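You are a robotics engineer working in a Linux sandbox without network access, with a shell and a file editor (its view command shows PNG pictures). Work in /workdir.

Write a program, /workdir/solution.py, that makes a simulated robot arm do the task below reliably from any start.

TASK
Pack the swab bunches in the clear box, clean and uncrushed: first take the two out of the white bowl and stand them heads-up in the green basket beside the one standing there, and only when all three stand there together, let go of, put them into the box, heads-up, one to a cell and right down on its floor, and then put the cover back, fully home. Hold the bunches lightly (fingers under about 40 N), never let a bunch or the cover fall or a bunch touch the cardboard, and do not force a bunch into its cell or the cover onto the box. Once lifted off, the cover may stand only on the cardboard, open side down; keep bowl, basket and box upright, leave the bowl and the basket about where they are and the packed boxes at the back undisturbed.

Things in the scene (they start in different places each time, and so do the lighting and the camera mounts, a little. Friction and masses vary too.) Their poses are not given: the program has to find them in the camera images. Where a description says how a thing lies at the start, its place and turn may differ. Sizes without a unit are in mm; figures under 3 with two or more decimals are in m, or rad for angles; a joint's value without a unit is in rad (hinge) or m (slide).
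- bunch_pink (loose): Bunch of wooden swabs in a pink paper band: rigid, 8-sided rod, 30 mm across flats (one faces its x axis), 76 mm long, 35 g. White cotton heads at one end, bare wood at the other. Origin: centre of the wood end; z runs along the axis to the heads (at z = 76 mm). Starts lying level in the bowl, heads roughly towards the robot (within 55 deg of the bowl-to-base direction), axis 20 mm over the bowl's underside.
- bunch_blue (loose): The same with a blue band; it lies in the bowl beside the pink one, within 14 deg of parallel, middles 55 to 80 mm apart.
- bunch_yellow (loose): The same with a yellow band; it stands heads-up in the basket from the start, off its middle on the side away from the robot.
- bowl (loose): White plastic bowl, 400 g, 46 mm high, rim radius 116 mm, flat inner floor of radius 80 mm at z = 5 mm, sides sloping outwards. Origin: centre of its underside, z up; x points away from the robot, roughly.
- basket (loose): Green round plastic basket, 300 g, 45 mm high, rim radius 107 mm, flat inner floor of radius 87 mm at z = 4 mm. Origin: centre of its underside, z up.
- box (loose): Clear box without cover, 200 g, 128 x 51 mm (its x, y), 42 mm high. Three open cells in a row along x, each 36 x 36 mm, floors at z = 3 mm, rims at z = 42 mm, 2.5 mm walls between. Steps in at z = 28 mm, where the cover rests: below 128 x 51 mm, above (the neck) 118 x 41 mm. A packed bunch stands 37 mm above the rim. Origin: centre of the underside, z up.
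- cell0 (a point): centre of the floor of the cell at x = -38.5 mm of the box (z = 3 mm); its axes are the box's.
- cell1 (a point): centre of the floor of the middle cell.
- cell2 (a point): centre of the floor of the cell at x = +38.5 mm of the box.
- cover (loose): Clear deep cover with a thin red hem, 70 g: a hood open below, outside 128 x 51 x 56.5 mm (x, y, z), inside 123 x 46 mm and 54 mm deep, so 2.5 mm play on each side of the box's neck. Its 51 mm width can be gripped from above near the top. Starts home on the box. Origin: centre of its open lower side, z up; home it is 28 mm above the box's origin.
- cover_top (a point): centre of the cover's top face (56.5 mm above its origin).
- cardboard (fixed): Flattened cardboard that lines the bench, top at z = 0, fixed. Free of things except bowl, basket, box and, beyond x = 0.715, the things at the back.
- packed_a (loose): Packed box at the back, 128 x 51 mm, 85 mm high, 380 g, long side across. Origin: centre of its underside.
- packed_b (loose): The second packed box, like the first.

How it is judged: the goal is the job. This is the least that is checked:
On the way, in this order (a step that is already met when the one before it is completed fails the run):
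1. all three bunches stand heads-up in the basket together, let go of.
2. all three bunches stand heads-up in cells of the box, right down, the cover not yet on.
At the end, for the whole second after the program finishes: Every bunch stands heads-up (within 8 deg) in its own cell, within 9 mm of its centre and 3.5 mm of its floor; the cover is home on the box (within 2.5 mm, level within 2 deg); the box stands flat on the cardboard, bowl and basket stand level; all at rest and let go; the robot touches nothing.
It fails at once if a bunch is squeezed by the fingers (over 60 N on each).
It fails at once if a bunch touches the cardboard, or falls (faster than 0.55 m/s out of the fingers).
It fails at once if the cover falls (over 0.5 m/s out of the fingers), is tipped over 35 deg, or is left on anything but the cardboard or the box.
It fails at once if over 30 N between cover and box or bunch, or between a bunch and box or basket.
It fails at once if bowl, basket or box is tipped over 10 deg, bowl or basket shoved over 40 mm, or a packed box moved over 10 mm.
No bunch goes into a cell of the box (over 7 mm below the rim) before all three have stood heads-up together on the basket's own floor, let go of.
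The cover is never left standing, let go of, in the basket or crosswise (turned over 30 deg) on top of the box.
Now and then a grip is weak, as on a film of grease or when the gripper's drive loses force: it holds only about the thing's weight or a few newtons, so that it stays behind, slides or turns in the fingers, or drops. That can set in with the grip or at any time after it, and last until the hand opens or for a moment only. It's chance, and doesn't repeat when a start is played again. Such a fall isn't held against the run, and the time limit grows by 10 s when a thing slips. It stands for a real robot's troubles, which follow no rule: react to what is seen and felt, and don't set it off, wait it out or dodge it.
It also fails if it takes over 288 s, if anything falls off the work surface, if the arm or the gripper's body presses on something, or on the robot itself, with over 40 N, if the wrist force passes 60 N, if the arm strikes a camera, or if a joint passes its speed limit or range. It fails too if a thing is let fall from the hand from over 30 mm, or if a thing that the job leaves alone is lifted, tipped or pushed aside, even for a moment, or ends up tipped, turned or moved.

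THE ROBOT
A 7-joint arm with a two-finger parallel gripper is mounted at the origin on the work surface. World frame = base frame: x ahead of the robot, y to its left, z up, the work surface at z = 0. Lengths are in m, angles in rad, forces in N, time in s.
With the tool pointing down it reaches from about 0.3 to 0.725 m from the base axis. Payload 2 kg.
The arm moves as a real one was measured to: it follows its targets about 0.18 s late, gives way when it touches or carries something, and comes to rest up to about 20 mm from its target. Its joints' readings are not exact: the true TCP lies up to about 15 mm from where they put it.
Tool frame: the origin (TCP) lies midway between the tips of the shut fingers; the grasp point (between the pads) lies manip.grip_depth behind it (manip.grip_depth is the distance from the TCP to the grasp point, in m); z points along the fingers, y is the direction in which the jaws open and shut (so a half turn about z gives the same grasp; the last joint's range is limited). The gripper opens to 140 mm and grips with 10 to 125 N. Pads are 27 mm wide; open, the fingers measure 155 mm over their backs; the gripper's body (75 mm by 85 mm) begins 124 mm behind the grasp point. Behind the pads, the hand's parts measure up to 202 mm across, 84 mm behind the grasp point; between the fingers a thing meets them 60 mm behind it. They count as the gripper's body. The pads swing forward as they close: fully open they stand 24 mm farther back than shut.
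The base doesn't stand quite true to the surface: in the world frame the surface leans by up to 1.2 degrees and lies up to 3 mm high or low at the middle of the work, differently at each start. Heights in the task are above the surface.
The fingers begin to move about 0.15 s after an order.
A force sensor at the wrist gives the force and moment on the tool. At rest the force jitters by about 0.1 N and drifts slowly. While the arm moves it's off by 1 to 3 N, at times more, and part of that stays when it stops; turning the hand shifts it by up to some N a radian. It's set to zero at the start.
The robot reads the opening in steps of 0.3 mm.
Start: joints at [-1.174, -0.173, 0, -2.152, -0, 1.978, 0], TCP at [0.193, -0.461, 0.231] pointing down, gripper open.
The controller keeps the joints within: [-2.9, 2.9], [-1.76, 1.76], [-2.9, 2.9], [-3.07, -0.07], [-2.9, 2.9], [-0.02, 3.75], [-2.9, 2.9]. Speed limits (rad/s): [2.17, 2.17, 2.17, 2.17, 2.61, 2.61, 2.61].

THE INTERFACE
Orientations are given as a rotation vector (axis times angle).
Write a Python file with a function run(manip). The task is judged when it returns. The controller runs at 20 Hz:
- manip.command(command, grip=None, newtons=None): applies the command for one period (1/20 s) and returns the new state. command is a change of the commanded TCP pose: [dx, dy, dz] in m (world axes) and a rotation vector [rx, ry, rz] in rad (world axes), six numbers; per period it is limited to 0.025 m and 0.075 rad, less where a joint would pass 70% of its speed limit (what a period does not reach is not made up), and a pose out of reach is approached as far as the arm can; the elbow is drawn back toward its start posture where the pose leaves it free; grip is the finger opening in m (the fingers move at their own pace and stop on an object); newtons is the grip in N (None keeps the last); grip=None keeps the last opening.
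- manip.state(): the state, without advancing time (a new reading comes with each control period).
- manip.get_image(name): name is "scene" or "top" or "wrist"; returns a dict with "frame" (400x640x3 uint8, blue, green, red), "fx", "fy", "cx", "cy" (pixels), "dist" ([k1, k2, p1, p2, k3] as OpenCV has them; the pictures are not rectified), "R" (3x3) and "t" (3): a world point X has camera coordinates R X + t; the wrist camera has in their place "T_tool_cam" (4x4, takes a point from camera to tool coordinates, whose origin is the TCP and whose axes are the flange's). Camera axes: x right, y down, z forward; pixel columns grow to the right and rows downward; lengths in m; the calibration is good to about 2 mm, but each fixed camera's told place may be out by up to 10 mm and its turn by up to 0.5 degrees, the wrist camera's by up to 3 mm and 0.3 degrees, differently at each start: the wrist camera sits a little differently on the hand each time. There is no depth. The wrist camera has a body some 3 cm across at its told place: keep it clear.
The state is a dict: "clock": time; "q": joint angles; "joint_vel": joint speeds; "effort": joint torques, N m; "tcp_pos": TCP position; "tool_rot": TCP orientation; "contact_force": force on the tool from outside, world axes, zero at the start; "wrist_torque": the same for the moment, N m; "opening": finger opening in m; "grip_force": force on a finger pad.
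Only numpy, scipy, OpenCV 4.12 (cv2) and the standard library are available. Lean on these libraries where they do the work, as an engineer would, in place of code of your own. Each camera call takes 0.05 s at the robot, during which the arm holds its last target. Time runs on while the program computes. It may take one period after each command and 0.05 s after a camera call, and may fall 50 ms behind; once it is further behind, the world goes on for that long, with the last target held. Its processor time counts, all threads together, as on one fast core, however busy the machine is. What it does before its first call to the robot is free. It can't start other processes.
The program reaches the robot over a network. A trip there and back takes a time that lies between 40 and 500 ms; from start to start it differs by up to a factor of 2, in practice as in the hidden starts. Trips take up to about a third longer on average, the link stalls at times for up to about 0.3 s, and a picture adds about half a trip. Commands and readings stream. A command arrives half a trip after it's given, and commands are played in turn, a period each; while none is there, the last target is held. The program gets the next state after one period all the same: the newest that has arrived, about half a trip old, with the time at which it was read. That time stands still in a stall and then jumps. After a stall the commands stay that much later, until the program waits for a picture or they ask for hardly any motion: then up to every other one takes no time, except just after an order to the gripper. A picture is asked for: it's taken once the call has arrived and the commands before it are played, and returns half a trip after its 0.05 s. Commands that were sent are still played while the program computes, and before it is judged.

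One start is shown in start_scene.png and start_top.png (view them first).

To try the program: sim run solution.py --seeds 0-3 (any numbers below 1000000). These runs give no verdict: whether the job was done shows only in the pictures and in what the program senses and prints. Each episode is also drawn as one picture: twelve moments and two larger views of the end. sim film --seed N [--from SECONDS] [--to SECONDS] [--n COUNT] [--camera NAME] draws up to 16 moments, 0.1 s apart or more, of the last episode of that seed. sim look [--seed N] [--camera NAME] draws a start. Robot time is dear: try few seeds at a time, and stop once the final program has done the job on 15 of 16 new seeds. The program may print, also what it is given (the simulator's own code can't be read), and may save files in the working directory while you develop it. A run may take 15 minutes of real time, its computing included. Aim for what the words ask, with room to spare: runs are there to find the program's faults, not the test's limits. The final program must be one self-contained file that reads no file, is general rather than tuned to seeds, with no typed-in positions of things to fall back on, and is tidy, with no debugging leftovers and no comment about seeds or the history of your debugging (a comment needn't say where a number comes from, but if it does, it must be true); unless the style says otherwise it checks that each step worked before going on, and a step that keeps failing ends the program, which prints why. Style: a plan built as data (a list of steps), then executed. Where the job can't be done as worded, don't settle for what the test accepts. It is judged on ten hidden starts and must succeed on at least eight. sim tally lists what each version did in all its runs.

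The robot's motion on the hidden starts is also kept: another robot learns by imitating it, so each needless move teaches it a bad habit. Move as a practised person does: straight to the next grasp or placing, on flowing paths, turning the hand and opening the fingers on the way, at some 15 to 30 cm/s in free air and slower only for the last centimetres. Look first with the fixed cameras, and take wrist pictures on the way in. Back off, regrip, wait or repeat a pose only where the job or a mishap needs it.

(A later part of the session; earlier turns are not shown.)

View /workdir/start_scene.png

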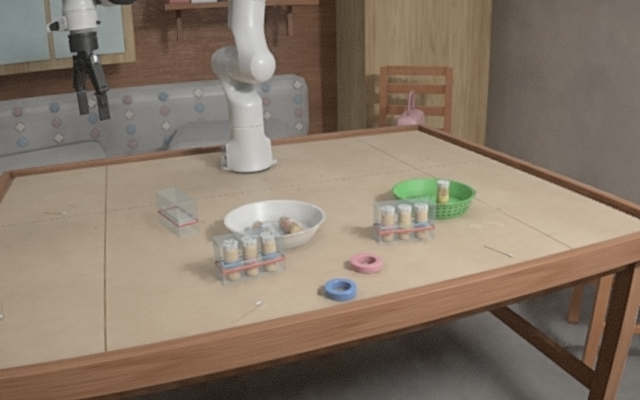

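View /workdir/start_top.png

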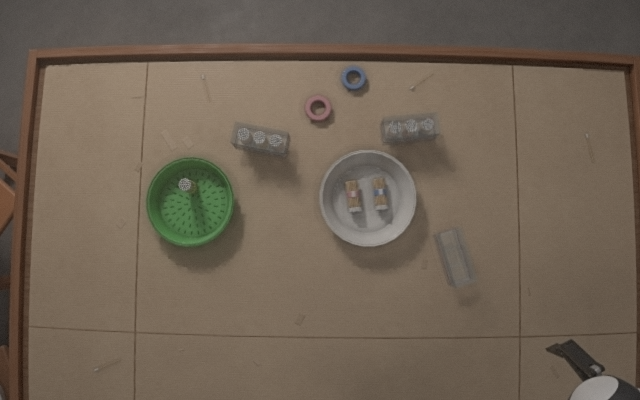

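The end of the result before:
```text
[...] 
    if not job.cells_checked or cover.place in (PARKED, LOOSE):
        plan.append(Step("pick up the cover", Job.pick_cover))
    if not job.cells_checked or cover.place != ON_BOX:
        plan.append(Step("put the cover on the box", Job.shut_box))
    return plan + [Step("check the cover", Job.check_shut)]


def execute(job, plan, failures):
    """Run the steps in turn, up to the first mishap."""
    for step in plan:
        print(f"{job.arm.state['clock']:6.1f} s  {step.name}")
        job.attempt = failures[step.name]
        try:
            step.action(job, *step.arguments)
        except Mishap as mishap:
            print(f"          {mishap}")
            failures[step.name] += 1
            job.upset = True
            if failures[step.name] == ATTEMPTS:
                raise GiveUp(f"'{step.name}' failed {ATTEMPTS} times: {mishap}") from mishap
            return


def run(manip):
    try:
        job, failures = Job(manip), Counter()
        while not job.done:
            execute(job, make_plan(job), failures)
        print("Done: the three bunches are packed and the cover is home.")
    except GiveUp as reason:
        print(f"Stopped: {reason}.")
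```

```bash
cd /workdir && cat src/a_head.py src/b_arm.py src/c_vision.py | cat -n | sed 's/^ *//' | head -c 29000
```

```bash
cd /workdir && cat -n src/f_job.py | sed 's/^ *//' | head -c 29500; wc src/*
```

```text
1	"""Pack three swab bunches into the clear box and put its cover back.
2	
3	The top camera finds the things; the wrist camera measures each one again on the way in.
4	The job is a list of steps (make_plan) that is executed one by one and is built anew from
5	what the cameras show whenever a step reports a mishap.
6	"""
7	from collections import Counter, deque, namedtuple
8	
9	import cv2
10	import numpy as np
11	from scipy.optimize import least_squares
12	from scipy.spatial.transform import Rotation
13	
14	cv2.setNumThreads(1)
15	
16	UP = np.array([0.0, 0.0, 1.0])
17	
18	
19	class Mishap(Exception):
20	    """A step did not do what it should; the plan is built anew."""
21	
22	
23	class GiveUp(Exception):
24	    """The job cannot go on."""
25	
26	
27	# ---------------------------------------------------------------- poses (4 x 4 matrices)
28	
29	def pose(position=(0, 0, 0), rotvec=(0, 0, 0)):
30	    T = np.eye(4)
31	    T[:3, :3] = cv2.Rodrigues(np.array(rotvec, float))[0]
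32	    T[:3, 3] = position
33	    return T
34	
35	
36	def upright(position, yaw):
37	    return pose(position, (0, 0, yaw))
38	
39	
40	def inverse(T):
41	    return np.linalg.inv(T)
42	
43	
44	def apply(T, points):
45	    return np.asarray(points) @ T[:3, :3].T + T[:3, 3]
46	
47	
48	def twist(A, B):
49	    """Shift and rotation vector, in world axes, that take pose A to pose B."""
50	    turn = Rotation.from_matrix(B[:3, :3] @ A[:3, :3].T).as_rotvec()
51	    return np.concatenate([B[:3, 3] - A[:3, 3], turn])
52	
53	
54	def moved(T, step):
55	    """Pose T after a shift and a turn about its own origin, both in world axes."""
56	    out = pose(T[:3, 3] + step[:3], step[3:])
57	    out[:3, :3] = out[:3, :3] @ T[:3, :3]
58	    return out
59	
60	
61	def sweep(A, B):
62	    """From A to B in seven numbers: a shift, the shortest swing of the z axis, a spin about it."""
63	    axis = np.cross(A[:3, 2], B[:3, 2])
64	    swing = axis / max(norm(axis), 1e-9) * np.arctan2(norm(axis), A[:3, 2] @ B[:3, 2])
65	    step = np.concatenate([B[:3, 3] - A[:3, 3], swing])
66	    return np.append(step, heading((inverse(moved(A, step)) @ B)[:, 0]))
67	
68	
69	def swept(T, step):
70	    return moved(T, step[:6]) @ upright((0, 0, 0), step[6])
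71	
72	
73	def shifted(T, shift):
74	    out = T.copy()
75	    out[:3, 3] += shift
76	    return out
77	
78	
79	def at_height(T, z):
80	    return shifted(T, (z - T[2, 3]) * UP)
81	
82	
83	def heading(vector):
84	    return np.arctan2(vector[1], vector[0])
85	
86	
87	def level(yaw):
88	    return np.array([np.cos(yaw), np.sin(yaw), 0.0])
89	
90	
91	def wrap(angle, period=2 * np.pi):
92	    return (angle + period / 2) % period - period / 2
93	
94	
95	def norm(vector):
96	    return float(np.linalg.norm(vector))
97	
98	
99	def apart(A, B):
100	    """Horizontal distance between two poses."""
101	    return norm(A[:2, 3] - B[:2, 3])
102	
103	
104	# ---------------------------------------------------------------- the arm
105	
106	PERIOD = 0.05
107	# Modified Denavit-Hartenberg table (a, d, alpha).
108	LINKS = [(0, 0.333, 0), (0, 0, -np.pi / 2), (0, 0.316, np.pi / 2), (0.0825, 0, np.pi / 2),
109	         (-0.0825, 0.384, -np.pi / 2), (0, 0, np.pi / 2), (0.088, 0, np.pi / 2)]
110	FLANGE, TCP = 0.107, 0.35087                    # along the last joint's axis
111	Q_MIN = np.array([-2.9, -1.76, -2.9, -3.07, -2.9, -0.02, -2.9])
112	Q_MAX = np.array([2.9, 1.76, 2.9, -0.47, 2.9, 3.75, 2.9])      # joint 4: the elbow straight
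113	Q_STEP = 0.5 * PERIOD * np.array([2.17, 2.17, 2.17, 2.17, 2.61, 2.61, 2.61])
114	# To be added to the joint readings; calibrated from wrist pictures taken in many postures.
115	Q_OFFSET = 1e-3 * np.array([-2.9, -0.6, 7.2, -4.4, 19.0, -5.8, -6.0])
116	ELBOW_PULL = np.array([0, 0, 0.03, 0, 0.03, 0, 0])             # per period, toward zero
117	# How the arm was measured to follow its targets.
118	JOINT_STIFFNESS = np.diag([40.0, 30, 50, 25, 35, 25, 10])
119	JOINT_DAMPING = np.diag([4.0, 6, 5, 5, 3, 2, 1])
120	FLANGE_STIFFNESS = np.array([400.0, 400, 400, 15, 15, 15])
121	FLANGE_DAMPING = np.array([37.0, 37, 37, 2, 2, 2])
122	FRICTION = np.array([0.7, 0.75, 0.7, 0.72, 0.82, 0.72, 0.31])
123	INERTIA = np.diag([1.5, 2.4, 1.35, 1.15, 0.12, 0.1, 0.05])
124	INERTIA[0, 2] = INERTIA[2, 0] = 1.15
125	INERTIA[1, 3] = INERTIA[3, 1] = -1.2
126	
127	CRUISE, LIFT, NEAR, CREEP = 0.28, 0.17, 0.12, 0.035     # m/s
128	TURN_RATE = 1.15                                # rad/s
129	TOUCH, KNOCK = 2.2, 7.0                         # N
130	LEVER = np.array([1, 1, 1, 0.1, 0.1, 0.1])      # weighs a turn against a shift
131	
132	# One stroke of a path. It begins when the stroke before it has `blend` metres left to go.
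133	Stroke = namedtuple("Stroke", "pose speed blend", defaults=(CRUISE, 0.0))
134	
135	_LINK_POSES = [pose(rotvec=(alpha, 0, 0)) @ pose((a, 0, d)) for a, d, alpha in LINKS]
136	
137	
138	def kinematics(q, reach=TCP):
139	    """Pose and Jacobian of the point `reach` along the last joint's axis."""
140	    T, frames = np.eye(4), np.empty((7, 4, 4))
141	    for i, (c, s) in enumerate(zip(np.cos(q), np.sin(q))):
142	        T = T @ _LINK_POSES[i] @ [[c, -s, 0, 0], [s, c, 0, 0], [0, 0, 1, 0], [0, 0, 0, 1]]
143	        frames[i] = T
144	    T = shifted(T, reach * T[:3, 2])
145	    axes = frames[:, :3, 2]
146	    return T, np.vstack([np.cross(axes, T[:3, 3] - frames[:, :3, 3]).T, axes.T])
147	
148	
149	def joints_for(q, target, periods=1.0):
150	    """The joints that the controller picks for a target near q."""
151	    drift = -periods * ELBOW_PULL * (q - Q_OFFSET)
152	    for _ in range(2):
153	        T, J = kinematics(q)
154	        error = twist(T, target) - J @ drift
155	        q = q + drift + J.T @ np.linalg.solve(J @ J.T + 1e-5 * np.eye(6), error)
156	        drift = np.zeros(7)
157	    return q
158	
159	
160	class Path:
161	    """Strokes with smooth speed ramps, overlapping in time so that corners are rounded."""
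162	
163	    def __init__(self, start, strokes):
164	        self.start, self.parts, self.duration = start, [], 0.0
165	        for stroke in strokes:
166	            step = sweep(start, stroke.pose)
167	            length, angle = norm(step[:3]), norm(step[3:])
168	            cruise = max(length / stroke.speed, angle / TURN_RATE, 0.2)
169	            ramp = min(cruise, 0.15 + 1.6 * max(length, 0.25 * angle) / cruise)
170	            begin = self.duration
171	            if self.parts and stroke.blend:
172	                last, last_begin, last_cruise, last_ramp = self.parts[-1]
173	                times = np.linspace(0, last_cruise + last_ramp, 40)
174	                done = [self.progress(t, last_cruise, last_ramp) for t in times]
175	                share = 1 - stroke.blend / max(norm(last[:3]), 1e-6)
176	                begin = last_begin + np.interp(share, done, times)
177	            self.parts.append((step, begin, cruise, ramp))
178	            self.duration = max(self.duration, begin + cruise + ramp)
179	            start = stroke.pose
180	
181	    @staticmethod
182	    def progress(t, cruise, ramp):
183	        def run_up(u):
184	            if u <= 0:
185	                return 0.0
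186	            if u >= ramp:
187	                return u - ramp / 2
188	            return u / 2 - ramp / (2 * np.pi) * np.sin(np.pi * u / ramp)
189	        return (run_up(t) - run_up(t - cruise)) / cruise
190	
191	    def __call__(self, t):
192	        T = self.start
193	        for step, begin, cruise, ramp in self.parts:
194	            T = swept(T, step * self.progress(t - begin, cruise, ramp))
195	        return T
196	
197	
198	class Arm:
199	    """Streams paths to the robot, making up for its joint friction, lag and sag."""
200	
201	    def __init__(self, manip):
202	        self.manip = manip
203	        self.state = manip.state()
204	        self.goal = self.pose                   # where the TCP is meant to be now
205	        self.sent = pose(self.state["tcp_pos"], self.state["tool_rot"])     # as last commanded
206	        self.q = self.state["q"] + Q_OFFSET     # joints for the trimmed goal
207	        self.q_sent = self.q                    # the same, with the lead that drives the joints
208	        self.sliding = np.zeros(7)              # the side from which friction acts, -1 .. 1
209	        self.speed = np.zeros(7)
210	        self.trim = np.zeros(6)                 # feedback correction of the goal
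211	        self.goals = deque([self.goal] * 10, maxlen=10)
212	        self.trims = deque([self.trim], maxlen=6)
213	        self.forces = deque(maxlen=30)          # recent upward forces
214	        self.ordered = self.grip = self.newtons = None
215	        self.watch = None                       # called after each period; may raise Mishap
216	
217	    @property
218	    def pose(self):
219	        return self.pose_before(0.0)
220	
221	    def pose_before(self, seconds):
222	        """The TCP's pose a moment before the last reading."""
223	        q, speed = self.state["q"], np.array(self.state["joint_vel"])
224	        return kinematics(q + Q_OFFSET - seconds * speed)[0]
225	
226	    def set_fingers(self, opening, newtons=None):
227	        """A new order goes out with the next command."""
228	        if opening != self.ordered:
229	            self.ordered, self.grip, self.newtons = opening, opening, newtons
230	
231	    def tick(self, goal=None, servo=1.0):
232	        """One control period. `servo` scales the feedback."""
233	        self.goal = self.goal if goal is None else goal
234	        self._feed_back(servo)
235	        self.goals.append(self.goal)
236	        q = joints_for(self.q, moved(self.goal, self.trim))
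237	        change, self.q = q - self.q, q
238	        self.sliding = np.clip(self.sliding + np.clip(change / 0.001, -0.5, 0.5), -1, 1)
239	        speed_up = 0.7 * (change / PERIOD - self.speed)
240	        self.speed += speed_up
241	        J = kinematics(q, FLANGE)[1]
242	        stiffness = JOINT_STIFFNESS + J.T * FLANGE_STIFFNESS @ J
243	        damping = JOINT_DAMPING + J.T * FLANGE_DAMPING @ J
244	        torque = (FRICTION * self.sliding + 0.6 * damping @ self.speed
245	                  + INERTIA @ speed_up / PERIOD)
246	        stride = q + np.linalg.solve(stiffness, torque) - self.q_sent
247	        self.q_sent = self.q_sent + stride / max(1.0, np.abs(stride / Q_STEP).max() / 1.25)
248	        step = twist(self.sent, kinematics(self.q_sent - Q_OFFSET)[0])
249	        step /= max(1.0, norm(step[:3]) / 0.024, norm(step[3:]) / 0.074)
250	        self.sent = moved(self.sent, step)
251	        self.state = self.manip.command(step, grip=self.grip, newtons=self.newtons)
252	        self.grip = self.newtons = None
253	        self.forces.append(self.state["contact_force"][2])
254	        if self.watch:
255	            self.watch()
256	
257	    def _feed_back(self, servo):
258	        """Trim away the error on those axes along which the goal has been steady."""
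259	        unrest = np.abs(twist(self.goals[0], self.goals[-3]) * LEVER)
260	        gain = 0.25 * servo / (1 + (unrest / 0.0012) ** 2 + (norm(unrest) / 0.06) ** 2)
261	        error = twist(self.pose, self.goals[-6])
262	        on_its_way = self.trims[-1] - self.trims[0]
263	        self.trim = np.clip(self.trim + gain * (error - on_its_way), -0.03, 0.03)
264	        self.trims.append(self.trim)
265	
266	    def follow(self, strokes, until=None):
267	        """Run along the strokes. True if `until` ended the move early."""
268	        path, t, rate = Path(self.goal, strokes), 0.0, 1.0
269	        while t < path.duration:
270	            ahead = joints_for(self.q, moved(path(t + PERIOD), self.trim))
271	            rate = min(1.0, rate + 0.1, 1 / max(np.abs((ahead - self.q) / Q_STEP).max(), 1e-3))
272	            if rate < 0.1 or (ahead < Q_MIN).any() or (ahead > Q_MAX).any():
273	                raise Mishap("the path leaves the arm's reach")
274	            t += rate * PERIOD
275	            self.tick(path(t))
276	            if until and until():
277	                return True
278	        return False
279	
280	    def wait(self, seconds, until=None):
281	        for _ in range(round(seconds / PERIOD)):
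282	            if until and until():
283	                return True
284	            self.tick(servo=0.0)
285	        return bool(until and until())
286	
287	    def brake(self):
288	        """Run out smoothly from a move that was broken off."""
289	        step = twist(self.goals[-2], self.goals[-1])
290	        for share in (0.8, 0.6, 0.4, 0.2, 0.0):
291	            self.tick(moved(self.goal, share * step), servo=0.0)
292	
293	    def stay(self):
294	        """Take the place where the arm has been stopped as the goal."""
295	        self.goal = self.pose
296	        self.goals.extend([self.goal] * self.goals.maxlen)
297	        self.q, self.speed = joints_for(self.q, moved(self.goal, self.trim)), np.zeros(7)
298	
299	    def follow_to_contact(self, strokes, creep_below=-np.inf, linger=0.0):
300	        """Run along the strokes until something pushes back from below. True if it did.
301	
302	        A light touch can be felt only at a creep, below the TCP height `creep_below`.
303	        """
304	        def pushed():
305	            pushes = np.array(self.forces) - np.median(list(self.forces)[:-5])
306	            creeping = self.pose[2, 3] < creep_below
307	            return pushes[-1] > KNOCK or (creeping and pushes[-2:].min() > TOUCH)
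308	        self.forces.extend([self.state["contact_force"][2]] * self.forces.maxlen)
309	        if self.follow(strokes, pushed) or self.wait(linger, pushed):
310	            self.stay()
311	            return True
312	        return False
313	
314	
315	# ---------------------------------------------------------------- the things (metres)
316	
317	BUNCH_LENGTH, BUNCH_RADIUS = 0.076, 0.015
318	BAND, HEADS_FROM = (0.024, 0.0385), 0.063       # as seen along a bunch, from its wood end
319	TAPER = (0.0138, 0.015)                         # its radius as seen, at the wood and the heads
320	BOWL_FLOOR, BOWL_RADIUS = 0.005, 0.116
321	BASKET_FLOOR, BASKET_RADIUS = 0.004, 0.107
322	BOX_HALF = np.array([0.064, 0.0255])
323	WALL_HALF, WALL_Z = np.array([0.0595, 0.0212]), 0.036   # where the open box's walls show
324	CELL_FLOOR, BOX_STEP, BOX_RIM, CELL_PITCH = 0.003, 0.028, 0.042, 0.0385
325	COVER_HEIGHT, HEM = 0.0565, 0.002
326	BACK = 0.715                                    # the things to be left alone stand beyond this x
327	PAD_HALF_WIDTH, PAD_THICKNESS = 0.0125, 0.0065          # as they show in the wrist picture
328	
329	
330	def ring(radius, z, count=20):
331	    angles = np.linspace(0, 2 * np.pi, count, endpoint=False)
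332	    return np.column_stack([radius * np.cos(angles), radius * np.sin(angles), np.full(count, z)])
333	
334	
335	def rectangle(half, z):
336	    return np.array([[sx * half[0], sy * half[1], z]
337	                     for sx, sy in ((1, 1), (-1, 1), (-1, -1), (1, -1))])
338	
339	
340	def block(half, bottom, top):
341	    return np.vstack([rectangle(half, bottom), rectangle(half, top)])
342	
343	
344	BUNCH_HULL = np.vstack([ring(BUNCH_RADIUS, 0, 12), ring(BUNCH_RADIUS, BUNCH_LENGTH, 12)])
345	HEADS_HULL = np.vstack([ring(BUNCH_RADIUS, z, 24) for z in (HEADS_FROM, BUNCH_LENGTH - 0.002)])
346	BOWL_HULL = np.vstack([ring(0.083, 0), ring(BOWL_RADIUS, 0.046)])
347	BASKET_HULL = np.vstack([ring(0.089, 0), ring(BASKET_RADIUS + 0.0005, 0.045, 48)])
348	COVER_HULL = block(BOX_HALF, 0, COVER_HEIGHT)
349	SHUT_BOX_HULL = block(BOX_HALF, 0, BOX_STEP + COVER_HEIGHT)
350	
351	
352	def tip_setback(opening):
353	    """How far behind the TCP the fingertips stand: they swing on links 0.1 m long."""
354	    return 0.001 + 0.1 * (1 - np.sqrt(1 - (opening / 0.2 - 0.049) ** 2))
355	
356	
357	def hand_hulls(opening):
358	    """Convex pieces of the gripper in the tool frame, as they show in the wrist picture."""
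359	    tip, inner = -tip_setback(opening), opening / 2
360	
361	    def section(half_width, y0, y1, z):
362	        return [(x, y, z) for x in (-half_width, half_width) for y in (y0, y1)]
363	    pad = section(PAD_HALF_WIDTH, inner, inner + PAD_THICKNESS, tip) \
364	        + section(PAD_HALF_WIDTH, inner, inner + PAD_THICKNESS, tip - 0.066)
365	    links = section(0.017, inner + 0.002, inner + 0.018, tip - 0.06) \
366	        + section(0.013, inner + 0.002, inner + 0.042, tip - 0.07) \
367	        + section(0.015, 0.0075, 0.066, -0.16)
368	    palm = section(0.02, -0.04, 0.04, -0.152) + section(0.02, -0.04, 0.04, -0.18)
369	    return [np.array(part) * (1, side, 1) for part in (pad, links) for side in (1, -1)] \
370	        + [np.array(palm)]
371	
372	
373	# ---------------------------------------------------------------- pictures
374	
375	# Picture layers. All but DARK are colour ratios against the cardboard, which shadows
376	# hardly change: COOL is high on clear plastic and white, WARM on wood, PALE on the
377	# cotton heads, GREEN on the basket and RED on the cover's hem.
378	COOL, WARM, PALE, GREEN, RED, DARK = range(6)
379	STEP, RIDGE = 0, 1                              # kinds of edge
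380	
381	
382	class Lens:
383	    """A camera's intrinsics, and its colour balance taken from a picture of mostly cardboard."""
384	
385	    def __init__(self, shot):
386	        self.K = np.array([[shot["fx"], 0, shot["cx"]], [0, shot["fy"], shot["cy"]], [0, 0, 1]])
387	        self.maps = cv2.initUndistortRectifyMap(self.K, np.array(shot["dist"]), None, self.K,
388	                                                shot["frame"].shape[1::-1], cv2.CV_32FC1)
389	        self.balance = np.ones(3, np.float32)
390	        self.balance = np.median(self.balanced(shot["frame"])[100:330:2, 40:-40:2], axis=(0, 1))
391	
392	    def balanced(self, frame):
393	        image = cv2.remap(frame, *self.maps, cv2.INTER_LINEAR, borderMode=cv2.BORDER_REPLICATE)
394	        return (cv2.GaussianBlur(np.float32(image), (3, 3), 0.6) + 4) / self.balance
395	
396	
397	class View:
398	    """One undistorted picture as layers, with the camera's pose."""
399	
400	    def __init__(self, lens, frame, eye):
401	        self.K, self.eye, self.from_world = lens.K, eye, inverse(eye)
402	        image = lens.balanced(frame)
403	        b, g, r = cv2.split(np.log(image))
404	        cool, green = b - r, g - (b + r) / 2
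405	        smooth = cv2.morphologyEx(cool, cv2.MORPH_CLOSE, np.ones((3, 3), np.uint8))
406	        self.layers = np.stack([cool, np.clip(-smooth + 2 * green.clip(None, 0), -0.3, 0.4),
407	                                np.clip(smooth, -0.1, 0.3) - 0.6 * np.clip(green, 0, 0.5),
408	                                green.clip(None, 0.3), -green, -image[..., 1]])
409	        self.hidden = np.zeros(cool.shape, np.uint8)
410	        self.hidden[:3] = self.hidden[-3:] = self.hidden[:, :3] = self.hidden[:, -3:] = 1
411	
412	    def project(self, points):
413	        seen = apply(self.from_world, points) @ self.K.T
414	        return seen[:, :2] / np.maximum(seen[:, 2:], 0.01)
415	
416	    def on_plane(self, pixel, z):
417	        ray = self.eye[:3, :3] @ np.linalg.solve(self.K, [pixel[0], pixel[1], 1])
418	        return self.eye[:3, 3] + ray * (z - self.eye[2, 3]) / ray[2]
419	
420	    def cover(self, hulls, margin=2):
421	        """Mask of the pixels that the convex bodies take up."""
422	        mask = np.zeros_like(self.hidden)
423	        for hull in hulls:
424	            corners = cv2.convexHull(np.int32(np.round(self.project(hull).clip(-5000, 5000))))
425	            cv2.fillConvexPoly(mask, corners, 1)
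426	            cv2.polylines(mask, [corners], True, 1, max(1, 2 * margin))
427	        return mask
428	
429	    def plan_view(self, layer, z):
430	        """A layer laid out on the bench grid at height z."""
431	        pixels = np.float32(self.project(GRID.reshape(-1, 3) + z * UP)).reshape(*GRID.shape[:2], 2)
432	        return cv2.remap(layer, pixels, None, cv2.INTER_LINEAR)
433	
434	
435	# ---------------------------------------------------------------- edge models
436	# A model is a function of the camera's place in the thing's own frame. It returns the edge
437	# points to look for, one row each: point, tangent, inward direction, layer, contrast, kind.
438	
439	def edge_rows(points, tangents, inward, layer, contrast, kind=STEP):
440	    parts = (points, tangents, inward, [layer, contrast, kind])
441	    return np.hstack([np.broadcast_to(p, (len(points), np.shape(p)[-1])) for p in parts])
442	
443	
444	def line_edge(a, b, inward, layer, contrast, kind=STEP, spacing=0.005):
445	    a, b = np.asarray(a), np.asarray(b)
446	    count = max(1, round(norm(b - a) / spacing))
447	    points = a + np.outer((np.arange(count) + 0.5) / count, b - a)
448	    return edge_rows(points, (b - a) / norm(b - a), inward, layer, contrast, kind)
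449	
450	
451	def loop_edge(corners, layer, contrast, kind=STEP, spacing=0.005):
452	    centre = corners.mean(axis=0)
453	    return np.vstack([line_edge(a, b, centre - (a + b) / 2, layer, contrast, kind, spacing)
454	                      for a, b in zip(corners, np.roll(corners, -1, axis=0))])
455	
456	
457	def outline(hull, eye, layer, contrast, spacing=0.005):
458	    """The silhouette of a convex body."""
459	    axis = hull.mean(axis=0) - eye
460	    across = np.linalg.svd(axis[None])[2][1:]
461	    flat = (hull - eye) @ across.T / ((hull - eye) @ axis)[:, None]
462	    order = cv2.convexHull(np.float32(flat), returnPoints=False).ravel()
463	    return loop_edge(hull[order], layer, contrast, spacing=spacing)
464	
465	
466	def bowl_model(eye):
467	    return outline(BOWL_HULL, eye, COOL, 0.15, 0.01)
468	
469	
470	def basket_model(eye):
471	    return outline(BASKET_HULL, eye, GREEN, 0.18, 0.01)
472	
473	
474	def cover_model(eye):
475	    """The red hem, and the silhouette where it shows well clear of the hem."""
476	    hem = loop_edge(rectangle(BOX_HALF, HEM), RED, 0.011, RIDGE)
477	    edge = outline(COVER_HULL, eye, COOL, 0.045)
478	    rays = [(r[:, :3] - eye) / np.linalg.norm(r[:, :3] - eye, axis=1, keepdims=True)
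479	            for r in (edge, hem)]
480	    return np.vstack([hem, edge[(rays[0] @ rays[1].T).max(axis=1) < np.cos(0.025)]])
481	
482	
483	def shut_box_model(eye):
484	    return outline(SHUT_BOX_HULL, eye, COOL, 0.05)
485	
486	
487	def open_box_model(eye):
488	    """From above: the long walls as bands of denser plastic, and the lines of the near end."""
489	    walls = loop_edge(rectangle(WALL_HALF, WALL_Z), COOL, 0.03, RIDGE, 0.003)
490	    end = [line_edge((x, -0.018, z), (x, 0.018, z), (1, 0, 0), *look, spacing=0.003)
491	           for x, z, *look in ((-0.0635, 0.02, COOL, 0.04, STEP), (-0.0643, 0.012, DARK, 0.03, RIDGE),
492	                               (-0.0596, 0.034, DARK, 0.03, RIDGE))]
493	    return np.vstack([walls[abs(walls[:, 3]) > 0.7], *end])
494	
495	
496	def bunch_model(eye, heads=True):
497	    """`heads` is False where they are as white as the ground behind them."""
498	    facing = heading(eye)
499	    half = np.arccos(min(BUNCH_RADIUS / max(norm(eye[:2]), 1e-6), 0.95))
500	
501	    def on_skin(direction, z):
502	        return np.interp(z, (0, BUNCH_LENGTH), TAPER) * direction + z * UP
503	
504	    def arc(z, near, inward, layer):
505	        angles = facing + (0 if near else np.pi) + np.linspace(-1.15, 1.15, 11)
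506	        out = np.column_stack([np.cos(angles), np.sin(angles), np.zeros(11)])
507	        return edge_rows(on_skin(out, z), np.cross(UP, out), inward * UP, layer, 0.12)
508	    rows = [arc(0, eye[2] > 0, 1, WARM), arc(HEADS_FROM, True, -1, WARM)]
509	    spans = [(0.002, BAND[0] - 0.002, WARM), (BAND[1] + 0.002, HEADS_FROM - 0.002, WARM)]
510	    if heads:
511	        rows.append(arc(BUNCH_LENGTH - 0.002, eye[2] < BUNCH_LENGTH, -1, PALE))
512	        spans.append((HEADS_FROM + 0.002, BUNCH_LENGTH - 0.003, PALE))
513	    if norm(eye[:2]) > 0.5 * abs(eye[2]):       # else band and flanks are too foreshortened
514	        rows += [arc(BAND[0], True, -1, WARM), arc(BAND[1], True, 1, WARM)]
515	        rows += [line_edge(on_skin(side, z0), on_skin(side, z1), -side, layer, 0.12, spacing=0.004)
516	                 for side in (level(facing + half), level(facing - half))
517	                 for z0, z1, layer in spans]
518	    return np.vstack(rows)
519	
520	
521	def headless_bunch_model(eye):
522	    return bunch_model(eye, heads=False)
523	
524	
525	def heads_model(eye):
526	    """A standing bunch from above: the pale outline of its heads."""
527	    return outline(HEADS_HULL, eye, PALE, 0.16)
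528	
529	
530	def fingertip_edges(opening):
531	    """The outlines of the two pads in the tool frame, seen from the wrist camera."""
532	    w, z, rows = PAD_HALF_WIDTH, -tip_setback(opening), []
533	    for side in (1, -1):
534	        inner, outer = side * opening / 2, side * (opening / 2 + PAD_THICKNESS)
535	        corners = np.array([(-w, outer, z - 0.02), (-w, outer, z), (-w, inner, z),
536	                            (w, inner, z), (w, inner, z - 0.02)])
537	        inside = np.array([0, inner, z - 0.02])
538	        rows += [line_edge(a, b, inside - (a + b) / 2, DARK, 0.15, spacing=0.002)
539	                 for a, b in zip(corners, corners[1:])]
540	    return np.vstack(rows)
541	
542	
543	# ---------------------------------------------------------------- fitting a model to a picture
544	
545	Fit = namedtuple("Fit", "pose quality")         # quality: share of the visible edges found
546	
547	
548	def _in_picture(view, rows, T):
549	    """Pixels and inward unit normals of the edge points."""
550	    points = apply(T, rows[:, :3])
551	    pixels = view.project(points)
552	    along, inward = (view.project(points + 1e-3 * rows[:, k:k + 3] @ T[:3, :3].T) - pixels
553	                     for k in (3, 6))
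554	    normals = along[:, ::-1] * (1, -1) / (np.linalg.norm(along, axis=1, keepdims=True) + 1e-9)
555	    return pixels, normals * np.where((normals * inward).sum(axis=1, keepdims=True) < 0, -1, 1)
556	
557	
558	def _nearest(image, pixels):
559	    height, width = image.shape[-2:]
560	    return (np.int32(pixels[..., 1] + 0.5).clip(0, height - 1),
561	            np.int32(pixels[..., 0] + 0.5).clip(0, width - 1))
562	
563	
564	def best_shift(view, model, T, reach, hidden):
565	    """Slide the model over the picture by up to `reach`; its best pose and mean response."""
566	    rows = model(apply(inverse(T), view.eye[:3, 3]))
567	    pixels, normals = _in_picture(view, rows, T)
568	    centre = apply(T, rows[:, :3].mean(axis=0))
569	    steps = int(reach * view.K[0, 0] / norm(centre - view.eye[:3, 3]) / 2)
570	    shifts = 2.0 * np.mgrid[-steps:steps + 1, -steps:steps + 1].reshape(2, -1).T
571	    layer, places = np.int32(rows[:, 9]), pixels + shifts[:, None]
572	    ridge = rows[:, 11] == RIDGE
573	    tap = np.where(ridge, 3.5, 2.0)[:, None] * normals
574	    outside, on, inside = (view.layers[(layer, *_nearest(hidden, places + k * tap))]
575	                           for k in (-1, 0, 1))
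576	    response = np.where(ridge, on - (outside + inside) / 2, inside - outside)
577	    seen = hidden[_nearest(hidden, places)] == 0
578	    score = ((response / rows[:, 10]).clip(-0.5, 1.2) * seen).sum(axis=1) \
579	        / np.maximum(seen.sum(axis=1), 0.6 * len(rows))
580	    spot = view.project(centre[None])[0] + shifts[score.argmax()]
581	    return Fit(shifted(T, view.on_plane(spot, centre[2]) - centre), score.max())
582	
583	
584	def _find_edges(view, rows, T, span, hidden):
585	    """For each visible edge point, the best place for it within `span` pixels."""
586	    pixels, normals = _in_picture(view, rows, T)
587	    offsets = np.arange(-span - 3.5, span + 3.6, 0.5)
588	    places = np.float32(pixels[:, None] + offsets[:, None] * normals[:, None])
589	    seen = ~hidden[_nearest(hidden, places[:, 2 * span + 3:2 * span + 12])].any(axis=1)
590	    profile = np.zeros(places.shape[:2], np.float32)
591	    for layer in np.unique(rows[:, 9]):
592	        mine = rows[:, 9] == layer
593	        profile[mine] = cv2.remap(view.layers[int(layer)], places[mine], None, cv2.INTER_LINEAR,
594	                                  borderMode=cv2.BORDER_REPLICATE)
595	    response = np.where(rows[:, 11:12] == RIDGE,
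596	                        profile[:, 6:-6] - (profile[:, :-12] + profile[:, 12:]) / 2,
597	                        profile[:, 9:-3] - profile[:, 3:-9]) / rows[:, 10:11]
598	    offsets, index = offsets[6:-6], np.arange(len(rows))
599	    peak = (response.clip(None, 3) * (1 - 0.4 * (offsets / span) ** 2)).argmax(axis=1)
600	    peak = peak.clip(1, len(offsets) - 2)
601	    for _ in range(2):
602	        peak += np.sign(response[index, peak + 1] - response[index, peak - 1]).astype(int) \
603	            * (np.maximum(response[index, peak + 1], response[index, peak - 1])
604	               > response[index, peak])
605	        peak = peak.clip(1, len(offsets) - 2)
606	    before, top, after = (response[index, peak + k] for k in (-1, 0, 1))
607	    found = seen & (top > 0.45) & (top >= before) & (top >= after)
608	    offset = offsets[peak] + 0.25 * (after - before) / np.maximum(2 *
```

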